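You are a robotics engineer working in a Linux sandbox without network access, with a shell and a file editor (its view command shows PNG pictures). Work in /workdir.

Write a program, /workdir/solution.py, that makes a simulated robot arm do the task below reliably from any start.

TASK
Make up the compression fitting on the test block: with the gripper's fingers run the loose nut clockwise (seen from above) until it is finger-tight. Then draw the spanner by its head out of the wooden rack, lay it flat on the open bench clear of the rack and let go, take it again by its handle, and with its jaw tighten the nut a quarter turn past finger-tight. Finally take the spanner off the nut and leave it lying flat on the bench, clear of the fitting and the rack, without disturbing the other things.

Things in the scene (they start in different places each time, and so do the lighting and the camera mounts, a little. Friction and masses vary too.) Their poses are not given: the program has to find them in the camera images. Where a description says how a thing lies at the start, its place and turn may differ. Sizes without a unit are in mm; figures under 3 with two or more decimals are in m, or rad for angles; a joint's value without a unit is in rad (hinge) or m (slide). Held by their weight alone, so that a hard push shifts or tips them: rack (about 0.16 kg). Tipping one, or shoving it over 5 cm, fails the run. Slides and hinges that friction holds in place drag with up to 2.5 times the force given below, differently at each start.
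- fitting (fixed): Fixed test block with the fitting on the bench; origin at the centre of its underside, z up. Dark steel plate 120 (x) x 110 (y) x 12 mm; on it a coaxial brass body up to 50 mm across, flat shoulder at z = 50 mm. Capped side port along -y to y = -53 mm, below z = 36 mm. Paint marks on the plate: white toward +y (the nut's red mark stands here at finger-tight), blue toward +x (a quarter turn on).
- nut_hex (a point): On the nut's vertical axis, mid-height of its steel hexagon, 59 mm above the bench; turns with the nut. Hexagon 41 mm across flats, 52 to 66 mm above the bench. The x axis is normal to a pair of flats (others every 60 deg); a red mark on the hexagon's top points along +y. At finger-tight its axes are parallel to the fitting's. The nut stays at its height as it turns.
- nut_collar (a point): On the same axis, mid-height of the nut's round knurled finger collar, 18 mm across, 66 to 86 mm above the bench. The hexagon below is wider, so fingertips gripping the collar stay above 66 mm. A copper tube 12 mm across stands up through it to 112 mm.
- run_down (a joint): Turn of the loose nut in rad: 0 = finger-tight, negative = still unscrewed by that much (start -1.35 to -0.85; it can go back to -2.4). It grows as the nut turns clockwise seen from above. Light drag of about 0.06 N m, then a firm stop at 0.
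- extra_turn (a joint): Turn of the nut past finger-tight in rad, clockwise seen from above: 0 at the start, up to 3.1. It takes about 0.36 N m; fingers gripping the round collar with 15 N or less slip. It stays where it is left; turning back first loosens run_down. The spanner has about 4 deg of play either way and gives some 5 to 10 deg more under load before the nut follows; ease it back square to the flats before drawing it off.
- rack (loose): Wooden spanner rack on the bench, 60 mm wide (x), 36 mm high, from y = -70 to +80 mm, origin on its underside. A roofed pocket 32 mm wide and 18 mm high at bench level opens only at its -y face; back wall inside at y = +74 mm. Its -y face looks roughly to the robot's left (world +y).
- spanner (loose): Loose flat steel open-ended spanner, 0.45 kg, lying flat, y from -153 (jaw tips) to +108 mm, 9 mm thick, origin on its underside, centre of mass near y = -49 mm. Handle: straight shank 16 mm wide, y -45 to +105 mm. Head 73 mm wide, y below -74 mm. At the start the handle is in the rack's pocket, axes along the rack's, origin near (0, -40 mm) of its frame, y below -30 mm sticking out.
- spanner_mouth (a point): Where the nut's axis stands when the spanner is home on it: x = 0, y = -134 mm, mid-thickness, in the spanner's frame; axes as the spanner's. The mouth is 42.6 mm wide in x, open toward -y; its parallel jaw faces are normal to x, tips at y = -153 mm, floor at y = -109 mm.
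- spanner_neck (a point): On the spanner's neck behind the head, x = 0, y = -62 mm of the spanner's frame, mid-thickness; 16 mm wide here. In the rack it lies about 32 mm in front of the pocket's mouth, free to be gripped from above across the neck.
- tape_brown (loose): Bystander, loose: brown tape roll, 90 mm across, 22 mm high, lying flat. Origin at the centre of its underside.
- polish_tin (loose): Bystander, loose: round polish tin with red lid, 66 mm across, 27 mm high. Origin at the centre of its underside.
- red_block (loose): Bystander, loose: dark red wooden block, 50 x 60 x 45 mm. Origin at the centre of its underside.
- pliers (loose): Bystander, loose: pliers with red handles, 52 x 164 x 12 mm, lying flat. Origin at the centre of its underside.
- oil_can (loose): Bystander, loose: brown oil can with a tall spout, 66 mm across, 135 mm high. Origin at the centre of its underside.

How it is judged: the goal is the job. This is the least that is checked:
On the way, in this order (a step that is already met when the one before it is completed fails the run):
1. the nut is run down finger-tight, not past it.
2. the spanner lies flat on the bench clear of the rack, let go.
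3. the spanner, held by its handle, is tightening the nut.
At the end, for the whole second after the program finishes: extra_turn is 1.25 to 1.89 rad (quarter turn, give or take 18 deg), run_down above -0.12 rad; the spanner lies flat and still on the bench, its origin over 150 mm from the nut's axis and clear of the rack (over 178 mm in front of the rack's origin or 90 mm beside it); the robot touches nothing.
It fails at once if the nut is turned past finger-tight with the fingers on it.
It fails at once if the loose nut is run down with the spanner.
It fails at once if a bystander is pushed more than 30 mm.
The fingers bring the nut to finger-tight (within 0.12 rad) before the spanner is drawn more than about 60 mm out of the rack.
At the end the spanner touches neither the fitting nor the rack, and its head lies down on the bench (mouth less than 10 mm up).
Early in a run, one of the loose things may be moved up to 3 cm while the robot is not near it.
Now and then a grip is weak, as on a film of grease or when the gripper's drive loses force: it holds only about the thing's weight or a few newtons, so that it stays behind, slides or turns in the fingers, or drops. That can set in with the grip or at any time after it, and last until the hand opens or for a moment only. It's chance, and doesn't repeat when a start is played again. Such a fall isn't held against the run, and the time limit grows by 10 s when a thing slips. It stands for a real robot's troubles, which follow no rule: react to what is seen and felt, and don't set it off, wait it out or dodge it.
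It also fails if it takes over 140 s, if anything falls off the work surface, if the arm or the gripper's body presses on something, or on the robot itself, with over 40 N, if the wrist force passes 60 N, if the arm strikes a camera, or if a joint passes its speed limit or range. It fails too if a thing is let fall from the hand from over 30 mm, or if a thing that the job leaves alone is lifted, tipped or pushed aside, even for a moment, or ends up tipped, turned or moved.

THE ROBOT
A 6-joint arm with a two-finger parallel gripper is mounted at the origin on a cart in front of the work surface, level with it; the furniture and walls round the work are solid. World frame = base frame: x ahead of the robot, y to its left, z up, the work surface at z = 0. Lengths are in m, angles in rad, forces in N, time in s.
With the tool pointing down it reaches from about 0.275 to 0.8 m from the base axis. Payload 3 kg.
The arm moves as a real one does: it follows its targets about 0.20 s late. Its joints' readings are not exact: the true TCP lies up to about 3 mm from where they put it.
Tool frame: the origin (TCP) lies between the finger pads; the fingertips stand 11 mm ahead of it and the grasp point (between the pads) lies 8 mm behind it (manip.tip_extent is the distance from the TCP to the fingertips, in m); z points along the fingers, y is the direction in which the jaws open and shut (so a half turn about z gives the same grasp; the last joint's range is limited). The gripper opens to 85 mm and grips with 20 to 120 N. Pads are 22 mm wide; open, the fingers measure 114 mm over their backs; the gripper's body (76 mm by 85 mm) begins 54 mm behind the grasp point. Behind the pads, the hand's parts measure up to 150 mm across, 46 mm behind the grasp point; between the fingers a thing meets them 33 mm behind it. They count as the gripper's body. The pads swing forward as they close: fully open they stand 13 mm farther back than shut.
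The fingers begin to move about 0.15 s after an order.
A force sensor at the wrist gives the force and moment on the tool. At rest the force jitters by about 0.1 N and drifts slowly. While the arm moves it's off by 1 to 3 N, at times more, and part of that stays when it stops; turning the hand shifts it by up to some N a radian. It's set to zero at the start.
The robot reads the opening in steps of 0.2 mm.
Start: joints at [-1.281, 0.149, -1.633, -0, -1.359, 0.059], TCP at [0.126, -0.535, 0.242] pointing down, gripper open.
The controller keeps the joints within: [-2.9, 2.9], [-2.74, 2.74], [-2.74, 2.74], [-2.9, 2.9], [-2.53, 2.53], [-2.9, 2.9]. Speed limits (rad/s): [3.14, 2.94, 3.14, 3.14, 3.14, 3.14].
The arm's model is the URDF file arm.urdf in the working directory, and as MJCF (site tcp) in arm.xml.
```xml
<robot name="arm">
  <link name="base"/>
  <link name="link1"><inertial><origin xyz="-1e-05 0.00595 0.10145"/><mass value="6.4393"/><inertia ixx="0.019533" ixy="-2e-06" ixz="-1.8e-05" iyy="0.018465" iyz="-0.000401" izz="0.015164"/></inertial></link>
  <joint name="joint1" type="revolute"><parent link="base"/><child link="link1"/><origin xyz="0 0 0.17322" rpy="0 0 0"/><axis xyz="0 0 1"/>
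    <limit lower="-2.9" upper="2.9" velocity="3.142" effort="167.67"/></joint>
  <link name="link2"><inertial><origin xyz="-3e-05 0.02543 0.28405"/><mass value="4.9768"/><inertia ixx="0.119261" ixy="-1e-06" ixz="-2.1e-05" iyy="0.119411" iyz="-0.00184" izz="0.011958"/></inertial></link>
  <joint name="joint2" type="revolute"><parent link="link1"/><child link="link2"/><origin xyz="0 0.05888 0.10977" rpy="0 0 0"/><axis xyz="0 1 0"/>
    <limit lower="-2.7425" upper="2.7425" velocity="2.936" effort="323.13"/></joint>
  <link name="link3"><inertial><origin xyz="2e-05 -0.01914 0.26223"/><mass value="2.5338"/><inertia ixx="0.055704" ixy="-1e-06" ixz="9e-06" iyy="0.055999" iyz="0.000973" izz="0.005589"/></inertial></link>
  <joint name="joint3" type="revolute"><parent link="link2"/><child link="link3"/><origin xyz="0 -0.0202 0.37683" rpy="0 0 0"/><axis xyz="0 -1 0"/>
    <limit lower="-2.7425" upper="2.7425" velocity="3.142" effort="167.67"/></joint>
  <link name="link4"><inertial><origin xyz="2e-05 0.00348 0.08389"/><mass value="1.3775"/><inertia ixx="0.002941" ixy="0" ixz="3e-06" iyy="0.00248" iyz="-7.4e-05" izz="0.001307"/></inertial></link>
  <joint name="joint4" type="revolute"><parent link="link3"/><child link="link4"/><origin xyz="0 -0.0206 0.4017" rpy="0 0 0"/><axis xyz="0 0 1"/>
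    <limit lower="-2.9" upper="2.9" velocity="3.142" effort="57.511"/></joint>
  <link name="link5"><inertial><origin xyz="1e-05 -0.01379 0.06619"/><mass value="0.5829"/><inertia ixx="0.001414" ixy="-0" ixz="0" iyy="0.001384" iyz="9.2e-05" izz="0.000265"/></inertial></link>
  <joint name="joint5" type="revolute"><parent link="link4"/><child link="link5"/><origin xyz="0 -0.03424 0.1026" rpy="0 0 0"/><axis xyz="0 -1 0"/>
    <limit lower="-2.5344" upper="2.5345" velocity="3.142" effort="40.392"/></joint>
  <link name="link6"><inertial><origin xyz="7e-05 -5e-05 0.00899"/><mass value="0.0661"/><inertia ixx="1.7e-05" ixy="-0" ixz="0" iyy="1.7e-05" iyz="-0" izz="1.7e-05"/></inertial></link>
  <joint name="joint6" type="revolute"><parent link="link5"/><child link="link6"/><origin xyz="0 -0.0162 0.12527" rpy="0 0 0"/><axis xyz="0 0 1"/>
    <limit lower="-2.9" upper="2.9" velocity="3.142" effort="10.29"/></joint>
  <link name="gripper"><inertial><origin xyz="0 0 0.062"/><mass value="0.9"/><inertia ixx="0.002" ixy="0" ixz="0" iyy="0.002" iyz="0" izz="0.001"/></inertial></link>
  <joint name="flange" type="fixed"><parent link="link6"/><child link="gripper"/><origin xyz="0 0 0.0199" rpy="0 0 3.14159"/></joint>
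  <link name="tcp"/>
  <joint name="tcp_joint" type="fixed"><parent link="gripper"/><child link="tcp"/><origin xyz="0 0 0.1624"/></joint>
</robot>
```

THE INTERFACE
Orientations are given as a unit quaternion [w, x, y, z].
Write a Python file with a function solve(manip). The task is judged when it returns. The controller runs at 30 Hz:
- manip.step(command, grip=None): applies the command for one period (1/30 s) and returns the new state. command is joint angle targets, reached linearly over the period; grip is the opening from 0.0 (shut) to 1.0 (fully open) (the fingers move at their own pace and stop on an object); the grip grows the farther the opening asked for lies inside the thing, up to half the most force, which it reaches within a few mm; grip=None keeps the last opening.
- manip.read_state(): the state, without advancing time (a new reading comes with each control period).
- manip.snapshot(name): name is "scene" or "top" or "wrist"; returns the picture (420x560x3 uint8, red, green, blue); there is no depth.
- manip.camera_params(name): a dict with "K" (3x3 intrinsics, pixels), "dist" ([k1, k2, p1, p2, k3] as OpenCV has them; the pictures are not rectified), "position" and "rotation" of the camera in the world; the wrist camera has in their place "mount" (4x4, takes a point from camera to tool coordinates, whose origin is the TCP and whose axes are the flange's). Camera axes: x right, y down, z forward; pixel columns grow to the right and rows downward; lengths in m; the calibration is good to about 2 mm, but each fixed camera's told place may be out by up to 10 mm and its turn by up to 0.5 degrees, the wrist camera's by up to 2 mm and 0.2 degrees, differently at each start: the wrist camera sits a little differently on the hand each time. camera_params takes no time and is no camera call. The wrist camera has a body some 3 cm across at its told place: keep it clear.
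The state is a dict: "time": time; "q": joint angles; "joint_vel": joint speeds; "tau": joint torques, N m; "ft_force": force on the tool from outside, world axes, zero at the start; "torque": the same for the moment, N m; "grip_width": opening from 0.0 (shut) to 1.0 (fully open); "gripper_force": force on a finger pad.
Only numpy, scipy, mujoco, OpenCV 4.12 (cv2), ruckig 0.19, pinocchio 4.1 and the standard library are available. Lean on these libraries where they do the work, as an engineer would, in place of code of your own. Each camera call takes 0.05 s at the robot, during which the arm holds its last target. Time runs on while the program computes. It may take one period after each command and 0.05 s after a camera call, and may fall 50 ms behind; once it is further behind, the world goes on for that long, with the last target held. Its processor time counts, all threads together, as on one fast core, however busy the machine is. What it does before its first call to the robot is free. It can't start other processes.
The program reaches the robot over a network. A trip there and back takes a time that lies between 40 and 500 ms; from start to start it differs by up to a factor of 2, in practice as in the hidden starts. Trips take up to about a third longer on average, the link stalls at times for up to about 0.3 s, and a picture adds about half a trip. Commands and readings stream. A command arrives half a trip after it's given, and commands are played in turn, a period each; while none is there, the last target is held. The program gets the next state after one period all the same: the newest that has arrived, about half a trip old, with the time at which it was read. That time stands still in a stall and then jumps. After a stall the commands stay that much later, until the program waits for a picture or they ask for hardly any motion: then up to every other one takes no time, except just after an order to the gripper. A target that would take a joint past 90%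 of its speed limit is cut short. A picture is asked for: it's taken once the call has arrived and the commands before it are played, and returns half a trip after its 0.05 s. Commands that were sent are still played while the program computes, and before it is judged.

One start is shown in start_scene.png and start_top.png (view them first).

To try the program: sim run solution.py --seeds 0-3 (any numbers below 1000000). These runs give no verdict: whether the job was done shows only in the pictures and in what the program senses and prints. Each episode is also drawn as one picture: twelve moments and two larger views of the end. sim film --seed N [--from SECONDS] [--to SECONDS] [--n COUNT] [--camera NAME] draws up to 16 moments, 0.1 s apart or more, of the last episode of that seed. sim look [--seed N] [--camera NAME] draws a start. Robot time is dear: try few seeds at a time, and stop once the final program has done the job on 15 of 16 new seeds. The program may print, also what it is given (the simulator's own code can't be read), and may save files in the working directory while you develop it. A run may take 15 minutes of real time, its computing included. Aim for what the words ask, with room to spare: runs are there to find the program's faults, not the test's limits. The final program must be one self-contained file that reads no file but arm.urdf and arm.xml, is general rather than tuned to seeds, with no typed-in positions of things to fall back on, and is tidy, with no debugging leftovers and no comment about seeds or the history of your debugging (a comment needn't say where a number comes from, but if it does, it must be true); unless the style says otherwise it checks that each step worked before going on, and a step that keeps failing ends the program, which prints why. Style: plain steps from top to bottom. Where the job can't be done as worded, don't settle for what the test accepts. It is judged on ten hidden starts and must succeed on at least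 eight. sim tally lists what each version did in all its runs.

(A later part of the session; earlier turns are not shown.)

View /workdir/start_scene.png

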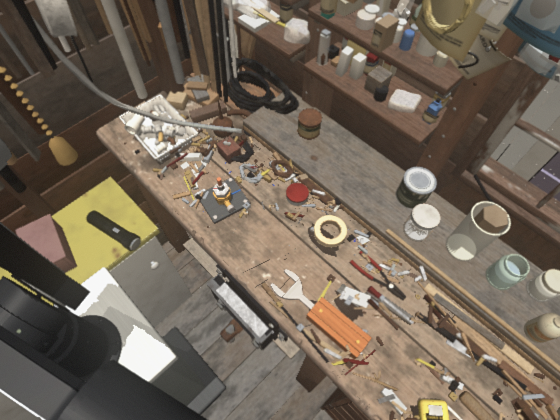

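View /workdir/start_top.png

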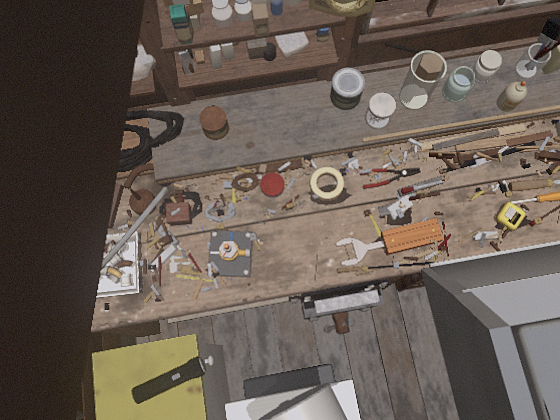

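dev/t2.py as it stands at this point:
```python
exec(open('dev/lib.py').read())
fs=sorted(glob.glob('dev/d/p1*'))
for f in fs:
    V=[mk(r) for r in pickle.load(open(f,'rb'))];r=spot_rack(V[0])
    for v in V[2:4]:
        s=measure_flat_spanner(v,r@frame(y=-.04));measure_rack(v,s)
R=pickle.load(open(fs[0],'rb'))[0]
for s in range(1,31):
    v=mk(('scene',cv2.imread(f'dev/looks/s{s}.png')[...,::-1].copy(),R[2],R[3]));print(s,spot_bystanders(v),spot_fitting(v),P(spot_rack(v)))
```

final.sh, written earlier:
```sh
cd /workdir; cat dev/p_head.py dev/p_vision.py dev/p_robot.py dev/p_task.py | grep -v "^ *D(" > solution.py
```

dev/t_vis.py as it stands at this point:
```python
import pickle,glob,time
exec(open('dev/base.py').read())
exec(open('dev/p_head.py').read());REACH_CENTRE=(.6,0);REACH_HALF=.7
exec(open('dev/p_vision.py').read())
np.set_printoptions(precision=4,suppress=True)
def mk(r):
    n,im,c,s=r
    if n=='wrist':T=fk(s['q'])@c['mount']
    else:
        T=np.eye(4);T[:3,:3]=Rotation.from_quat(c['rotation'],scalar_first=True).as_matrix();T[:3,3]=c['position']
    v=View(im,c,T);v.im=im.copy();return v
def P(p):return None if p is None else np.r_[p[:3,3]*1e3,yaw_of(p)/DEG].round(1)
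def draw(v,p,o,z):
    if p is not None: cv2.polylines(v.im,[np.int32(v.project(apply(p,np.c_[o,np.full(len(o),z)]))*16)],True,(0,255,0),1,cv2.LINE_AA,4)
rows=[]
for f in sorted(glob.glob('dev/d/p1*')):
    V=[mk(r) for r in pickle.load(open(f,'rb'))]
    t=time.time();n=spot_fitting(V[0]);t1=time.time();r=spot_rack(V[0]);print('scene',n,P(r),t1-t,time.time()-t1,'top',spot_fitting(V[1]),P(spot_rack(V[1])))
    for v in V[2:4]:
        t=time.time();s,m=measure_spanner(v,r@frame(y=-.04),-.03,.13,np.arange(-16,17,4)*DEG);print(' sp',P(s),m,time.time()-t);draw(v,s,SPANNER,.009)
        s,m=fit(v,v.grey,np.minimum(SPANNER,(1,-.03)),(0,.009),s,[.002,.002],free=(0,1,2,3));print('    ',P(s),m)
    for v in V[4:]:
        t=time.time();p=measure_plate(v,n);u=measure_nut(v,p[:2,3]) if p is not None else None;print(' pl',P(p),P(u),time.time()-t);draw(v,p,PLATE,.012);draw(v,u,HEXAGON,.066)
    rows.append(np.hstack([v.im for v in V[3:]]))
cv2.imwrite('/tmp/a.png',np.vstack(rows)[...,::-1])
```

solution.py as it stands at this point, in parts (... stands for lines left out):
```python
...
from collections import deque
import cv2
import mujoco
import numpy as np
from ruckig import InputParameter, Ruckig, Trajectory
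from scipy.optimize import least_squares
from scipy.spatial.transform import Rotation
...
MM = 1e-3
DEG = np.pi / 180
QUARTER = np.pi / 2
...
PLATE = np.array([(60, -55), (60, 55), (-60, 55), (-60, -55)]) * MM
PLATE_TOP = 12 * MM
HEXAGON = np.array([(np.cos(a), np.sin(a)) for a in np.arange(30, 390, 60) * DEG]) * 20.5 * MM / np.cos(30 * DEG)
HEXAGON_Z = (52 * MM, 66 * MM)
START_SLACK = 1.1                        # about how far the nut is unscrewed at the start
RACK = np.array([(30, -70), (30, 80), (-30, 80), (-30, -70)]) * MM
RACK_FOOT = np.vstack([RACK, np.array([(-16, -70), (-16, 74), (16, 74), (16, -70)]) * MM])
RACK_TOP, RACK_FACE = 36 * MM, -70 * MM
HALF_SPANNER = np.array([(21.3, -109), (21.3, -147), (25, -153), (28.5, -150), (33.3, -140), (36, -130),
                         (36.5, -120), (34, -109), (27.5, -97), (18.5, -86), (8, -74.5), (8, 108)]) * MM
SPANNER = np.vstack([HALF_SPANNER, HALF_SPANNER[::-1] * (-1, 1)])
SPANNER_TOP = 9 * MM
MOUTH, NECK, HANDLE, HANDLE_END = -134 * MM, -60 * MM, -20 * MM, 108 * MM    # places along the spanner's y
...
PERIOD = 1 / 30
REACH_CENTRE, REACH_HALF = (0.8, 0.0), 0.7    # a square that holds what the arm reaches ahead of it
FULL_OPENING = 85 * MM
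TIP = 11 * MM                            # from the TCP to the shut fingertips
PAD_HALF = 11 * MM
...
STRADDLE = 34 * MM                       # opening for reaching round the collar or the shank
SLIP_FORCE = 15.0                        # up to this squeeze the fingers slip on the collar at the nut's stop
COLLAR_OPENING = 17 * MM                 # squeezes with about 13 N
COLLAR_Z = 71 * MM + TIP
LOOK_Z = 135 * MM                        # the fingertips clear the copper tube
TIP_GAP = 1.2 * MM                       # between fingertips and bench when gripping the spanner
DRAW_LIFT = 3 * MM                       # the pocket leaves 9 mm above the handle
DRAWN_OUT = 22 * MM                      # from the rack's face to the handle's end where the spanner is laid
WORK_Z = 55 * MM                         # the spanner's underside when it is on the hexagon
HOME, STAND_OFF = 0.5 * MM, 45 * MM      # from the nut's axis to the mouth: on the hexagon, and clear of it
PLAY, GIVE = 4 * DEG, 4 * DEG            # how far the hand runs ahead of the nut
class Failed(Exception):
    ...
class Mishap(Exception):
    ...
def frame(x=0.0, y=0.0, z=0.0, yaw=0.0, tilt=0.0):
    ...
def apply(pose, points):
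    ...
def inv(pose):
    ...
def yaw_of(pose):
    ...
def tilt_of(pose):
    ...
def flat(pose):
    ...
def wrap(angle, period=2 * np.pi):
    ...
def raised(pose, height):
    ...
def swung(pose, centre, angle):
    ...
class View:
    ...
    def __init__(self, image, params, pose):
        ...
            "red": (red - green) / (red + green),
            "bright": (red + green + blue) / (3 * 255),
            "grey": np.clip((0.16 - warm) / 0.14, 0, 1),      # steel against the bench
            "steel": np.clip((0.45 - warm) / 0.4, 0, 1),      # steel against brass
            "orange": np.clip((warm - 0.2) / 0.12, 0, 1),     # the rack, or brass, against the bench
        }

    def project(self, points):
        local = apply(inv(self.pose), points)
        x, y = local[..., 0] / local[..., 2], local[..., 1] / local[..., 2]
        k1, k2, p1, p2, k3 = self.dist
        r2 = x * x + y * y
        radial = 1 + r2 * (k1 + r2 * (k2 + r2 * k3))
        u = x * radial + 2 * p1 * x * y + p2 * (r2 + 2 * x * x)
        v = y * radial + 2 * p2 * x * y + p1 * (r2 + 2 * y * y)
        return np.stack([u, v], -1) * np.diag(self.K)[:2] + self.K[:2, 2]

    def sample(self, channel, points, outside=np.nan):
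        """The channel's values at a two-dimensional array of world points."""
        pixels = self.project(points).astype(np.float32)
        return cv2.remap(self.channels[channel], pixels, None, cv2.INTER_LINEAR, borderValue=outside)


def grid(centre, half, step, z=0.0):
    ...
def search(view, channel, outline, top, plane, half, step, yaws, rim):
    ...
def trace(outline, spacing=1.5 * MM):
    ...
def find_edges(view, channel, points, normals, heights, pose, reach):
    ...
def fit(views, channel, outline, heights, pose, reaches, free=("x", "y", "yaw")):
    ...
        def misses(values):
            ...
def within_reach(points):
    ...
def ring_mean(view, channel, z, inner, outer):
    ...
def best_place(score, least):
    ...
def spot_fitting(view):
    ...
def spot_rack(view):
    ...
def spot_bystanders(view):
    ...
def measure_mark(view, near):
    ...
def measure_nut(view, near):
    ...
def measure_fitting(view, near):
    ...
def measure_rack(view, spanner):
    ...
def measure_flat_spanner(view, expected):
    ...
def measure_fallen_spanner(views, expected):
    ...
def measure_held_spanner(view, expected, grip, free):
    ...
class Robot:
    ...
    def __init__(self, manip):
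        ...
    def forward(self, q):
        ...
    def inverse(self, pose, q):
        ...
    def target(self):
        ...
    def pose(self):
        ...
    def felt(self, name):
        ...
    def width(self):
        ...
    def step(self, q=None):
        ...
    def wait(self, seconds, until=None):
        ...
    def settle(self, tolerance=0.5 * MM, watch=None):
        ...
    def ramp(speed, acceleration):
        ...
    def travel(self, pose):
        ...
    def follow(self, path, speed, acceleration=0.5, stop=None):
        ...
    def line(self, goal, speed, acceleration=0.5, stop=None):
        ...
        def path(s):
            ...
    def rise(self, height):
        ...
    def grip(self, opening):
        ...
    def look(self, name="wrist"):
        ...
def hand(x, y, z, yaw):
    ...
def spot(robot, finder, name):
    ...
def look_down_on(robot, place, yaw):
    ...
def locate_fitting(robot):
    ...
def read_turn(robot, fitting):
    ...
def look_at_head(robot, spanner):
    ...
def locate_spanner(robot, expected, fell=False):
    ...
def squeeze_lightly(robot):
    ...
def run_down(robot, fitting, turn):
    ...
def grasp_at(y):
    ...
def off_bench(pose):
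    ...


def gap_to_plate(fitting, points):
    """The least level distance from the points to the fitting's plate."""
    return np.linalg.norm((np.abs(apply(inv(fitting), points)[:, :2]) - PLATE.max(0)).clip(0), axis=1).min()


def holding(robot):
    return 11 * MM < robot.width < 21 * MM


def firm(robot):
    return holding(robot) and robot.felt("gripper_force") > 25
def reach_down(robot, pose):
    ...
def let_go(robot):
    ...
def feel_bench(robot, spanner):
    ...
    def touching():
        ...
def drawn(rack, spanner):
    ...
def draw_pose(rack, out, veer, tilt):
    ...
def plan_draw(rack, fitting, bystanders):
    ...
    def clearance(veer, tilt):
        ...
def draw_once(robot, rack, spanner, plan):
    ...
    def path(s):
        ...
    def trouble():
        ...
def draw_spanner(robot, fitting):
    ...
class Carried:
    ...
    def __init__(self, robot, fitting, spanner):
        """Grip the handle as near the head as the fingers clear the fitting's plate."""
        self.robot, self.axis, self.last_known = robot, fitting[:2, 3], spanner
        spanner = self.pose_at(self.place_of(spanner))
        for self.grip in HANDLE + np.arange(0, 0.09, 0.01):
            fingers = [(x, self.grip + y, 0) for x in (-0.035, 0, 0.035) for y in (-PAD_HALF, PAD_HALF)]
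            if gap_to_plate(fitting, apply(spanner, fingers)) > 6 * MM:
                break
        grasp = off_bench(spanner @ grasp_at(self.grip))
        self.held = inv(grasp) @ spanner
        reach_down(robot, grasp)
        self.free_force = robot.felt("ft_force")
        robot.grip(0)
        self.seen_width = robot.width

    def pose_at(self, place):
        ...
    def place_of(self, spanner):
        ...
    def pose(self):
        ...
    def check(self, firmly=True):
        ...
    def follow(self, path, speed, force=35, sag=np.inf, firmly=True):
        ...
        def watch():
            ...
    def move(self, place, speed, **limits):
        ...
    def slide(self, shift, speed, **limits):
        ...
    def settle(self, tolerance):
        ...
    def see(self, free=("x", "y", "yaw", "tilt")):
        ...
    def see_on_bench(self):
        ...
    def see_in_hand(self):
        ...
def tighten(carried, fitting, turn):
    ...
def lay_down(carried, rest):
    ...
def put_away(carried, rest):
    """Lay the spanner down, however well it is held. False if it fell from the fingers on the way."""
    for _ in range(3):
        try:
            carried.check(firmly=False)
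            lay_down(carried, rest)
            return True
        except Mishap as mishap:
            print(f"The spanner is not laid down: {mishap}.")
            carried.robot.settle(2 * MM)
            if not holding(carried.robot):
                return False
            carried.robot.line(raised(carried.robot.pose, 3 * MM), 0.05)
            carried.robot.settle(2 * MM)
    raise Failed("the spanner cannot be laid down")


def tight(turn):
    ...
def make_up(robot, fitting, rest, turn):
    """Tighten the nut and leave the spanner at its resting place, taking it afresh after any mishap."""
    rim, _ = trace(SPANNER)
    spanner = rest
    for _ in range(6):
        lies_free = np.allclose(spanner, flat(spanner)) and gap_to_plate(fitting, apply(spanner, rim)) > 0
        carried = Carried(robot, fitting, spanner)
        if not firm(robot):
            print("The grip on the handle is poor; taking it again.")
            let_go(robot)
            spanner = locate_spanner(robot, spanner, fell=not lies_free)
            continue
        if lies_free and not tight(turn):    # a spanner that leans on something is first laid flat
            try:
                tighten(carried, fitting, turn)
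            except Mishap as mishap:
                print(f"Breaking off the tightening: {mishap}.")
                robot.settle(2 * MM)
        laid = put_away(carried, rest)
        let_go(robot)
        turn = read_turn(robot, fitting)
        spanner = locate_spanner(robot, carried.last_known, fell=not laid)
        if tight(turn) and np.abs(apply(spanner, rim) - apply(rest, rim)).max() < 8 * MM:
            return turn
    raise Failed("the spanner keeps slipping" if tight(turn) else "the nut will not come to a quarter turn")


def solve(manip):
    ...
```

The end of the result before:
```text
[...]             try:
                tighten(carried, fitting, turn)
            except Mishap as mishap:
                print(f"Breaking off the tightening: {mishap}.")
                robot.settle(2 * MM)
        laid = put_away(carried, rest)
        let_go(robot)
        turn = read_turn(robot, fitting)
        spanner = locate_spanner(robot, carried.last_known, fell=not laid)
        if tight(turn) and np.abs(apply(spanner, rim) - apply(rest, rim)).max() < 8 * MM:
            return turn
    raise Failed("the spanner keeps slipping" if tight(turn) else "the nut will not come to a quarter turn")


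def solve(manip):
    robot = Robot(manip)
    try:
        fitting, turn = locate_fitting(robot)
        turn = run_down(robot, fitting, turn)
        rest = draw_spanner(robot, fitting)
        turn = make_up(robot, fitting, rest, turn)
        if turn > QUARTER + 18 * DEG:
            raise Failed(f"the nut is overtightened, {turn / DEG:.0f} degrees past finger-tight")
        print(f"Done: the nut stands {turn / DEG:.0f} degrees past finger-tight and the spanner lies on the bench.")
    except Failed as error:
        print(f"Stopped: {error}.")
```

```bash
cd /workdir; python - <<'E'
s=open('dev/p_vision.py').read()
a=s.index('    def project');b=s.index('    def sample')
s=s[:a]+'''    def project(self, points):
        local = apply(inv(self.pose), points)
        if not local.size:
            return local[..., :2]
        pixels, _ = cv2.projectPoints(local.reshape(-1, 1, 3), np.zeros(3), np.zeros(3), self.K, self.dist)
        return pixels.reshape(*local.shape[:-1], 2)

'''+s[b:]
open('dev/p_vision.py','w').write(s)
s=open('dev/p_task.py').read()
s=s.replace('''        for self.grip in HANDLE + np.arange(0, 0.09, 0.01):
            fingers = [(x, self.grip + y, 0) for x in (-0.035, 0, 0.035) for y in (-PAD_HALF, PAD_HALF)]
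            if gap_to_plate(fitting, apply(spanner, fingers)) > 6 * MM:
                break
''','''        for grip in HANDLE + np.arange(0, 0.09, 0.01):
            fingers = [(x, grip + y, 0) for x in (-0.035, 0, 0.035) for y in (-PAD_HALF, PAD_HALF)]
            if gap_to_plate(fitting, apply(spanner, fingers)) > 6 * MM:
                break
        self.grip = grip
''')
s=s.replace('''def holding(robot)''','''def lies_at(spanner, place):
    rim, _ = trace(SPANNER)
    return np.abs(apply(spanner, rim) - apply(place, rim)).max() < 8 * MM


def holding(robot)''')
s=s.replace('''            carried.check(firmly=False)
            lay_down(carried, rest)
''','''            carried.check(firmly=False)
            if not lies_at(carried.pose, rest):
                lay_down(carried, rest)
''')
s=s.replace("if tight(turn) and np.abs(apply(spanner, rim) - apply(rest, rim)).max() < 8 * MM:","if tight(turn) and lies_at(spanner, rest):")
open('dev/p_task.py','w').write(s)
E
time python dev/t2.py | sed -n '1,4p;17,19p'; sh dev/final.sh; awk 'length>120{print FILENAME": "FNR}' solution.py; sim run solution.py --seeds 100-103
```

```text
flat spanner [ 479.6 -398.7    0.   178.9    0. ] 0.9068100358422939
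rack [ 478.9 -441.     0.   178.8    0. ] 0.4883227176220807 [  0.2 -42.4   0.    0.1   0. ]
flat spanner [ 479.5 -398.2    0.   178.9    0. ] 0.899641577060932
rack [ 478.7 -441.6    0.   178.6    0. ] 0.4562043795620438 [  0.3 -43.4   0.    0.3   0. ]
1 [(array([ 0.66, -0.2 ]), 0.045), (array([ 0.644, -0.08 ]), 0.033)] [0.584 0.092] [ 488. -439.    0.  180.    0.]
2 [(array([ 0.664, -0.18 ]), 0.045), (array([ 0.692, -0.036]), 0.033)] [0.592 0.096] [ 518.9 -385.1    0.   170.     0. ]
3 [(array([ 0.672, -0.196]), 0.045), (array([ 0.692, -0.064]), 0.033)] [0.552 0.064] [ 482.9 -403.1    0.   170.     0. ]
seed 100: ran (73.27 s, 0.9 s of it while the program computed)
  peaks (forces smoothed over 0.04 s; joint_speed as a share of its limit): {'wrist_N': 19.64, 'joint_speed': 0.68}
  printed:
    Done: the nut stands 91 degrees past finger-tight and the spanner lies on the bench.
seed 101: ran (71.97 s, 0.9 s of it while the program computed)
  peaks (forces smoothed over 0.04 s; joint_speed as a share of its limit): {'wrist_N': 18.07, 'joint_speed': 0.68}
  printed:
    Done: the nut stands 90 degrees past finger-tight and the spanner lies on the bench.
seed 102: ran (66.39 s, 0.91 s of it while the program computed)
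  peaks (forces smoothed over 0.04 s; joint_speed as a share of its limit): {'wrist_N': 19.33, 'joint_speed': 0.68}
  printed:
    Done: the nut stands 90 degrees past finger-tight and the spanner lies on the bench.
seed 103: ran (72.03 s, 0.87 s of it while the program computed)
  peaks (forces smoothed over 0.04 s; joint_speed as a share of its limit): {'wrist_N': 20.29, 'joint_speed': 0.68}
  printed:
    Done: the nut stands 92 degrees past finger-tight and the spanner lies on the bench.
seed 100 drawn, picture: /workdir/pics/film_31_100.png
seed 101 drawn, picture: /workdir/pics/film_31_101.png
seed 102 drawn, picture: /workdir/pics/film_31_102.png
seed 103 drawn, picture: /workdir/pics/film_31_103.png
4 run

real	0m10.498s
user	0m10.784s
sys	0m0.193s
```

```bash
cd /workdir; sim run solution.py --seeds 104-109 | grep -v "printed:"
```

View /workdir/pics/film_31_101.png

```text
seed 104: ran (65.95 s, 0.83 s of it while the program computed)
  peaks (forces smoothed over 0.04 s; joint_speed as a share of its limit): {'wrist_N': 18.97, 'joint_speed': 0.68}
    Done: the nut stands 92 degrees past finger-tight and the spanner lies on the bench.
seed 105: ran (71.6 s, 0.86 s of it while the program computed)
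  peaks (forces smoothed over 0.04 s; joint_speed as a share of its limit): {'wrist_N': 18.64, 'joint_speed': 0.67}
    Done: the nut stands 90 degrees past finger-tight and the spanner lies on the bench.
seed 106: ran (73.88 s, 0.88 s of it while the program computed)
  peaks (forces smoothed over 0.04 s; joint_speed as a share of its limit): {'wrist_N': 22.95, 'joint_speed': 0.68}
    Done: the nut stands 92 degrees past finger-tight and the spanner lies on the bench.
seed 107: ran (75.37 s, 0.89 s of it while the program computed)
  peaks (forces smoothed over 0.04 s; joint_speed as a share of its limit): {'wrist_N': 20.14, 'joint_speed': 0.68}
    Done: the nut stands 92 degrees past finger-tight and the spanner lies on the bench.
seed 108: ran (69.53 s, 0.94 s of it while the program computed)
  peaks (forces smoothed over 0.04 s; joint_speed as a share of its limit): {'wrist_N': 19.82, 'joint_speed': 0.68}
    Done: the nut stands 90 degrees past finger-tight and the spanner lies on the bench.
seed 109: ran (71.55 s, 0.82 s of it while the program computed)
  peaks (forces smoothed over 0.04 s; joint_speed as a share of its limit): {'wrist_N': 17.61, 'joint_speed': 0.68}
    Done: the nut stands 90 degrees past finger-tight and the spanner lies on the bench.
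seed 104 drawn, picture: /workdir/pics/film_37_104.png
seed 105 drawn, picture: /workdir/pics/film_37_105.png
seed 106 drawn, picture: /workdir/pics/film_37_106.png
seed 107 drawn, picture: /workdir/pics/film_37_107.png
seed 108 drawn, picture: /workdir/pics/film_37_108.png
seed 109 drawn, picture: /workdir/pics/film_37_109.png
6 run
```

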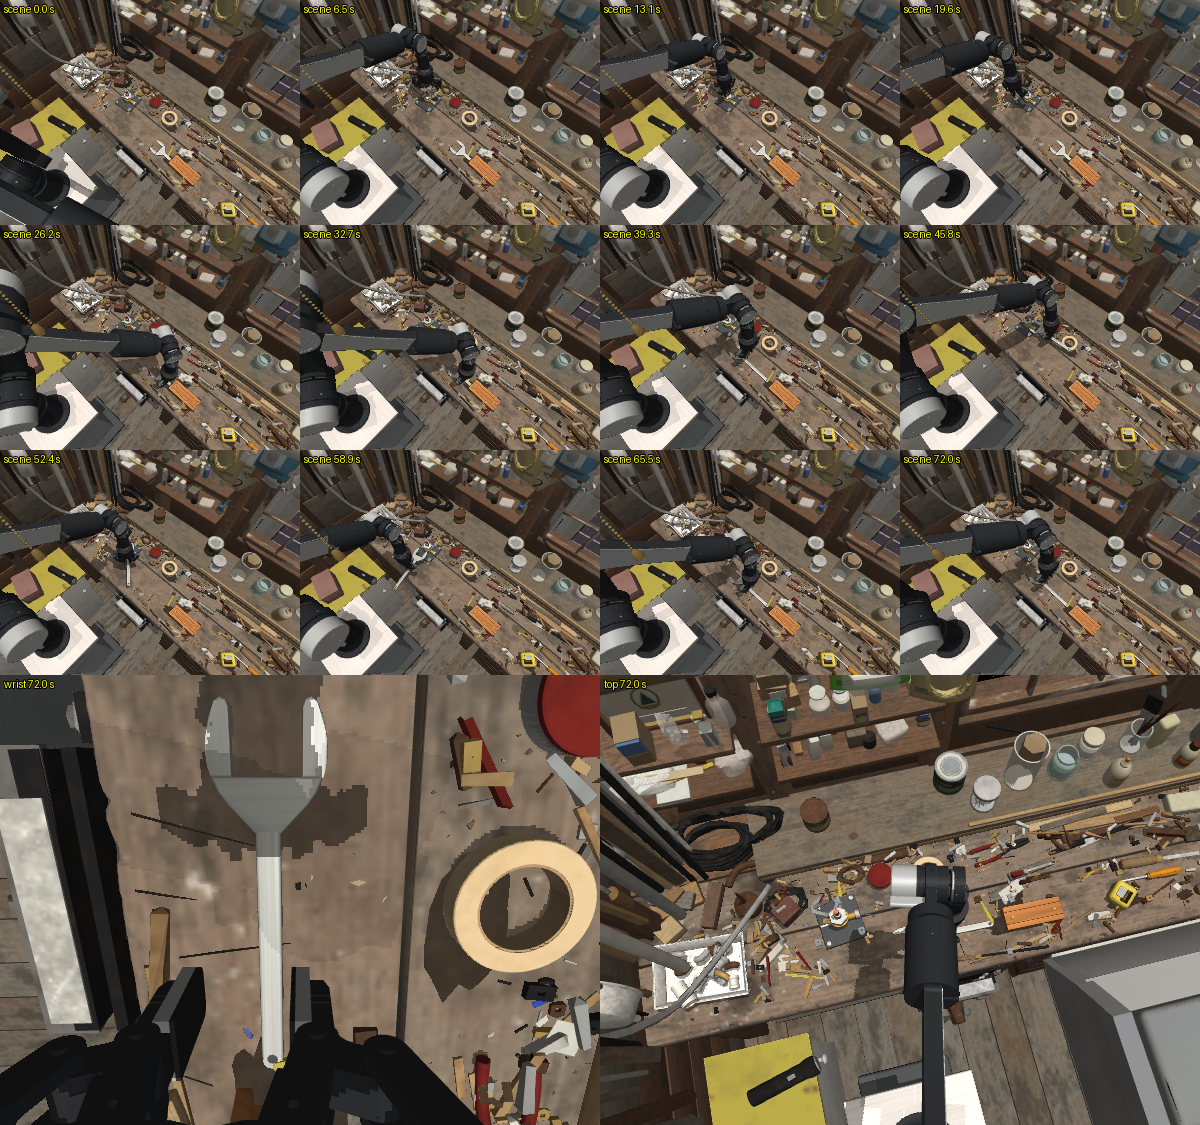

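```bash
cd /workdir; sim run solution.py --seeds 110-115 | grep -v "printed:"; sim tally; python -c "
import cv2,glob,numpy as np
fs=[sorted(glob.glob(f'pics/film_*_{s}.png'))[-1] for s in range(100,116)]
t=[]
for f in fs:
    im=cv2.imread(f);a=im[50:215,90:255];b=im[500:665,990:1155];w=cv2.resize(im[675:,:600],(220,165),interpolation=cv2.INTER_AREA);t.append(np.hstack([a,b,w]))
cv2.imwrite('/tmp/a.png',np.vstack([np.hstack(t[i:i+4]) for i in range(0,16,4)]))"
```

View /tmp/a.png

```text
seed 110: ran (71.79 s, 0.85 s of it while the program computed)
  peaks (forces smoothed over 0.04 s; joint_speed as a share of its limit): {'wrist_N': 19.78, 'joint_speed': 0.68}
    Done: the nut stands 92 degrees past finger-tight and the spanner lies on the bench.
seed 111: ran (72.08 s, 0.92 s of it while the program computed)
  peaks (forces smoothed over 0.04 s; joint_speed as a share of its limit): {'wrist_N': 23.22, 'joint_speed': 0.67}
    Done: the nut stands 91 degrees past finger-tight and the spanner lies on the bench.
seed 112: ran (74.87 s, 0.84 s of it while the program computed)
  peaks (forces smoothed over 0.04 s; joint_speed as a share of its limit): {'wrist_N': 18.81, 'joint_speed': 0.67}
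    Done: the nut stands 90 degrees past finger-tight and the spanner lies on the bench.
seed 113: ran (117.52 s, 1.51 s of it while the program computed)
  peaks (forces smoothed over 0.04 s; joint_speed as a share of its limit): {'wrist_N': 18.45, 'joint_speed': 0.68}
    Breaking off the tightening: the spanner met something.
    Breaking off the tightening: the spanner is not in the fingers.
    The spanner is not laid down: the spanner is not in the fingers.
    Done: the nut stands 91 degrees past finger-tight and the spanner lies on the bench.
seed 114: ran (64.94 s, 0.87 s of it while the program computed)
  peaks (forces smoothed over 0.04 s; joint_speed as a share of its limit): {'wrist_N': 18.03, 'joint_speed': 0.68}
    Done: the nut stands 90 degrees past finger-tight and the spanner lies on the bench.
seed 115: ran (73.67 s, 0.76 s of it while the program computed)
  peaks (forces smoothed over 0.04 s; joint_speed as a share of its limit): {'wrist_N': 21.28, 'joint_speed': 0.67}
    Done: the nut stands 91 degrees past finger-tight and the spanner lies on the bench.
seed 110 drawn, picture: /workdir/pics/film_43_110.png
seed 111 drawn, picture: /workdir/pics/film_43_111.png
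seed 112 drawn, picture: /workdir/pics/film_43_112.png
seed 113 drawn, picture: /workdir/pics/film_43_113.png
seed 114 drawn, picture: /workdir/pics/film_43_114.png
seed 115 drawn, picture: /workdir/pics/film_43_115.png
6 run
versions 1-3: 7 runs
version 4, dev/exp.py: 2 runs, on seeds 0-1; peak wrist force 7 N, highest fall 0 mm, largest shift of a thing to be left alone 0 mm
version 5, dev/exp.py: 2 runs, on seeds 0-1; peak wrist force 66 N, highest fall 21 mm, largest shift of a thing to be left alone 0 mm
version 6, dev/exp.py: 2 runs, on seeds 2-3; peak wrist force 23 N, highest fall 0 mm, largest shift of a thing to be left alone 0 mm
version 7, dev/exp.py: 2 runs, on seeds 2-3; peak wrist force 23 N, highest fall 0 mm, largest shift of a thing to be left alone 0 mm
version 8, dev/exp.py: 3 runs, on seeds 6,11,26; peak wrist force 24 N, highest fall 0 mm, largest shift of a thing to be left alone 0 mm
version 9, dev/exp.py: 1 runs, on seeds 26; peak wrist force 26 N, highest fall 0 mm, largest shift of a thing to be left alone 0 mm
version 10, dev/fa.py: 1 runs, on seeds 4; peak wrist force 22 N, highest fall 29 mm, largest shift of a thing to be left alone 0 mm
version 11, dev/fa.py: 1 runs, on seeds 5; peak wrist force 24 N, highest fall 8 mm, largest shift of a thing to be left alone 0 mm
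version 12, dev/fb.py: 1 runs, on seeds 7; peak wrist force 39 N, highest fall 659 mm, largest shift of a thing to be left alone 0 mm
version 13, dev/fc.py: 1 runs, on seeds 8; peak wrist force 22 N, highest fall 28 mm, largest shift of a thing to be left alone 3 mm
version 14, dev/exp.py: 4 runs, on seeds 12-15; peak wrist force 21 N, highest fall 0 mm, largest shift of a thing to be left alone 0 mm
version 15, solution.py as it stands: 16 runs, on seeds 100-115; peak wrist force 23 N, highest fall 0 mm, largest shift of a thing to be left alone 0 mm
```

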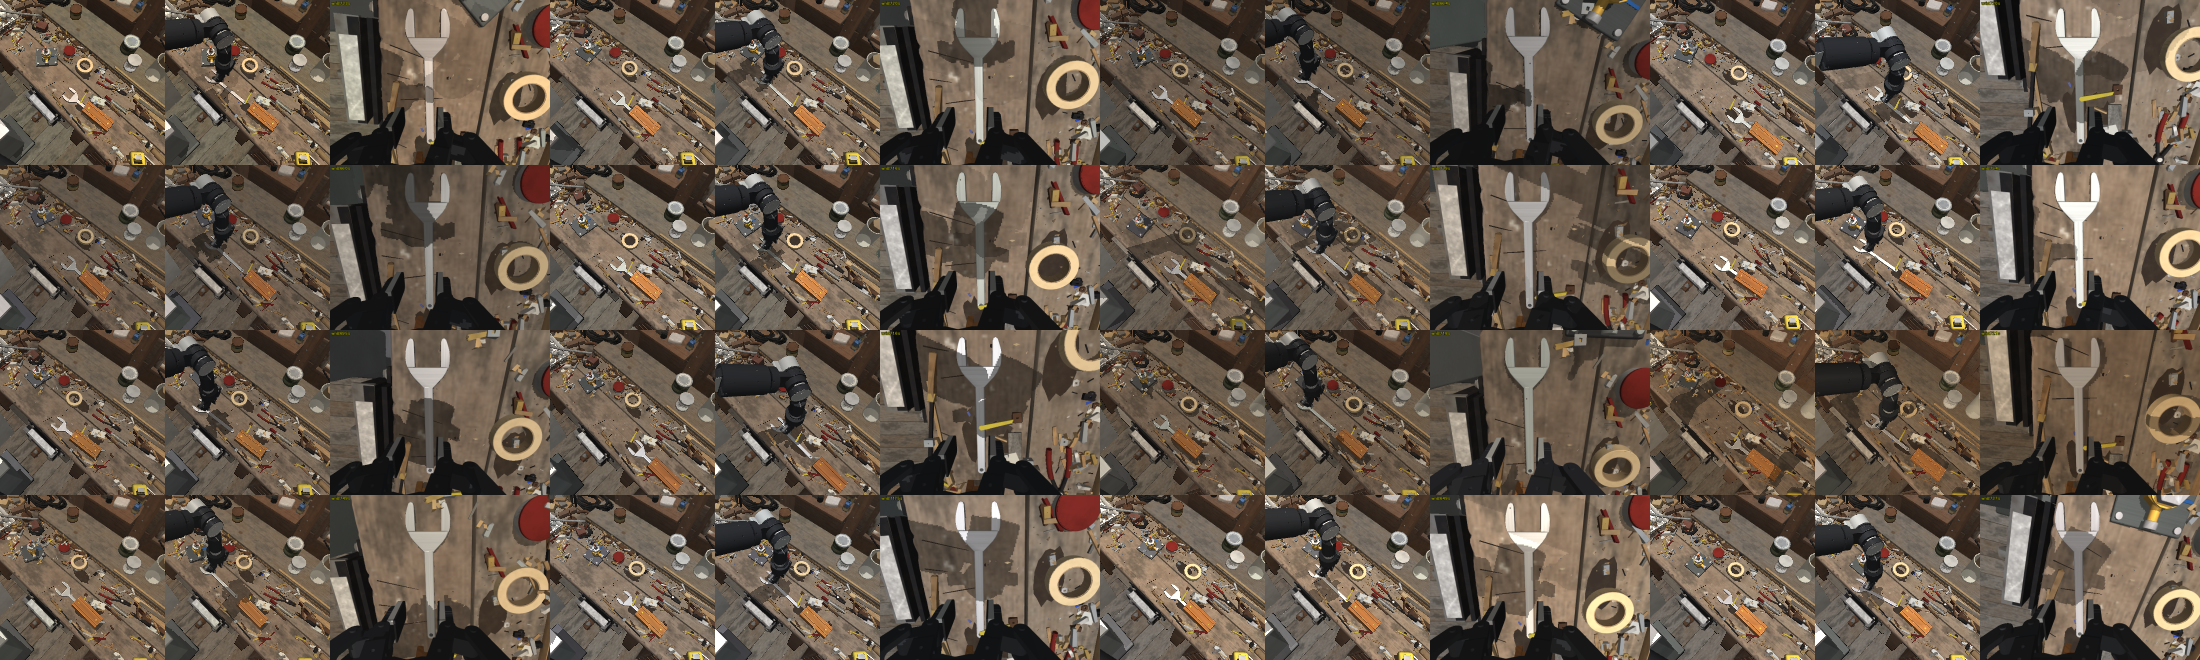

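```bash
cd /workdir; a=$(sim film --seed 113 --from 44 --to 53 --n 16 --camera wrist | awk '{print $2}'); b=$(sim film --seed 113 --from 62 --to 80 --n 16 --camera wrist| awk '{print $2}'); python -c "
import cv2,numpy as np
cv2.imwrite('/tmp/a.png',np.vstack([cv2.imread('$a'),cv2.imread('$b')]))"; grep -n "D(\|seed\|TAP" solution.py; rm -rf __pycache__
```

View /tmp/a.png

```text
160:        score = cv2.filter2D(plan, -1, inside / inside.sum() - around / around.sum())
231:    return cv2.filter2D(view.sample(channel, grid(REACH_CENTRE, REACH_HALF, 4 * MM, z), 0.0), -1, ring / ring.sum())
```

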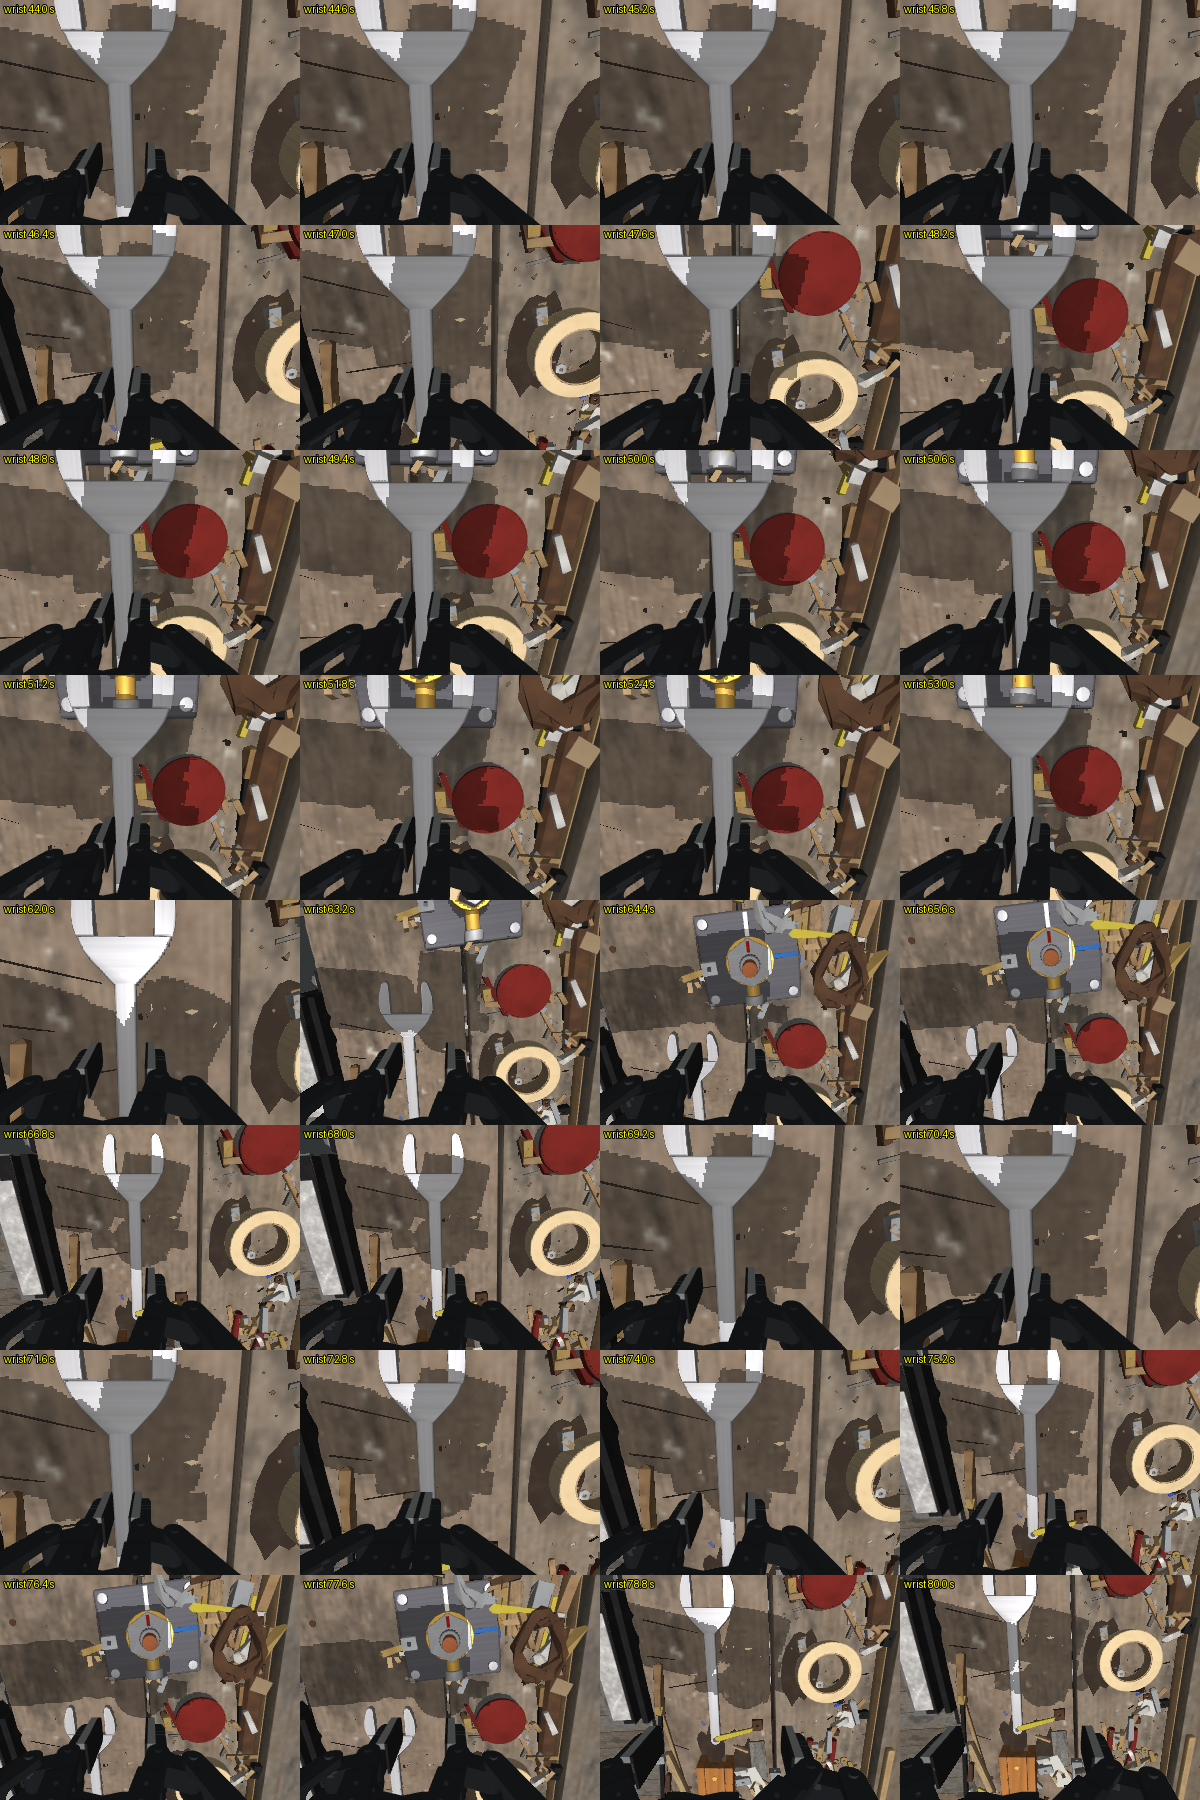

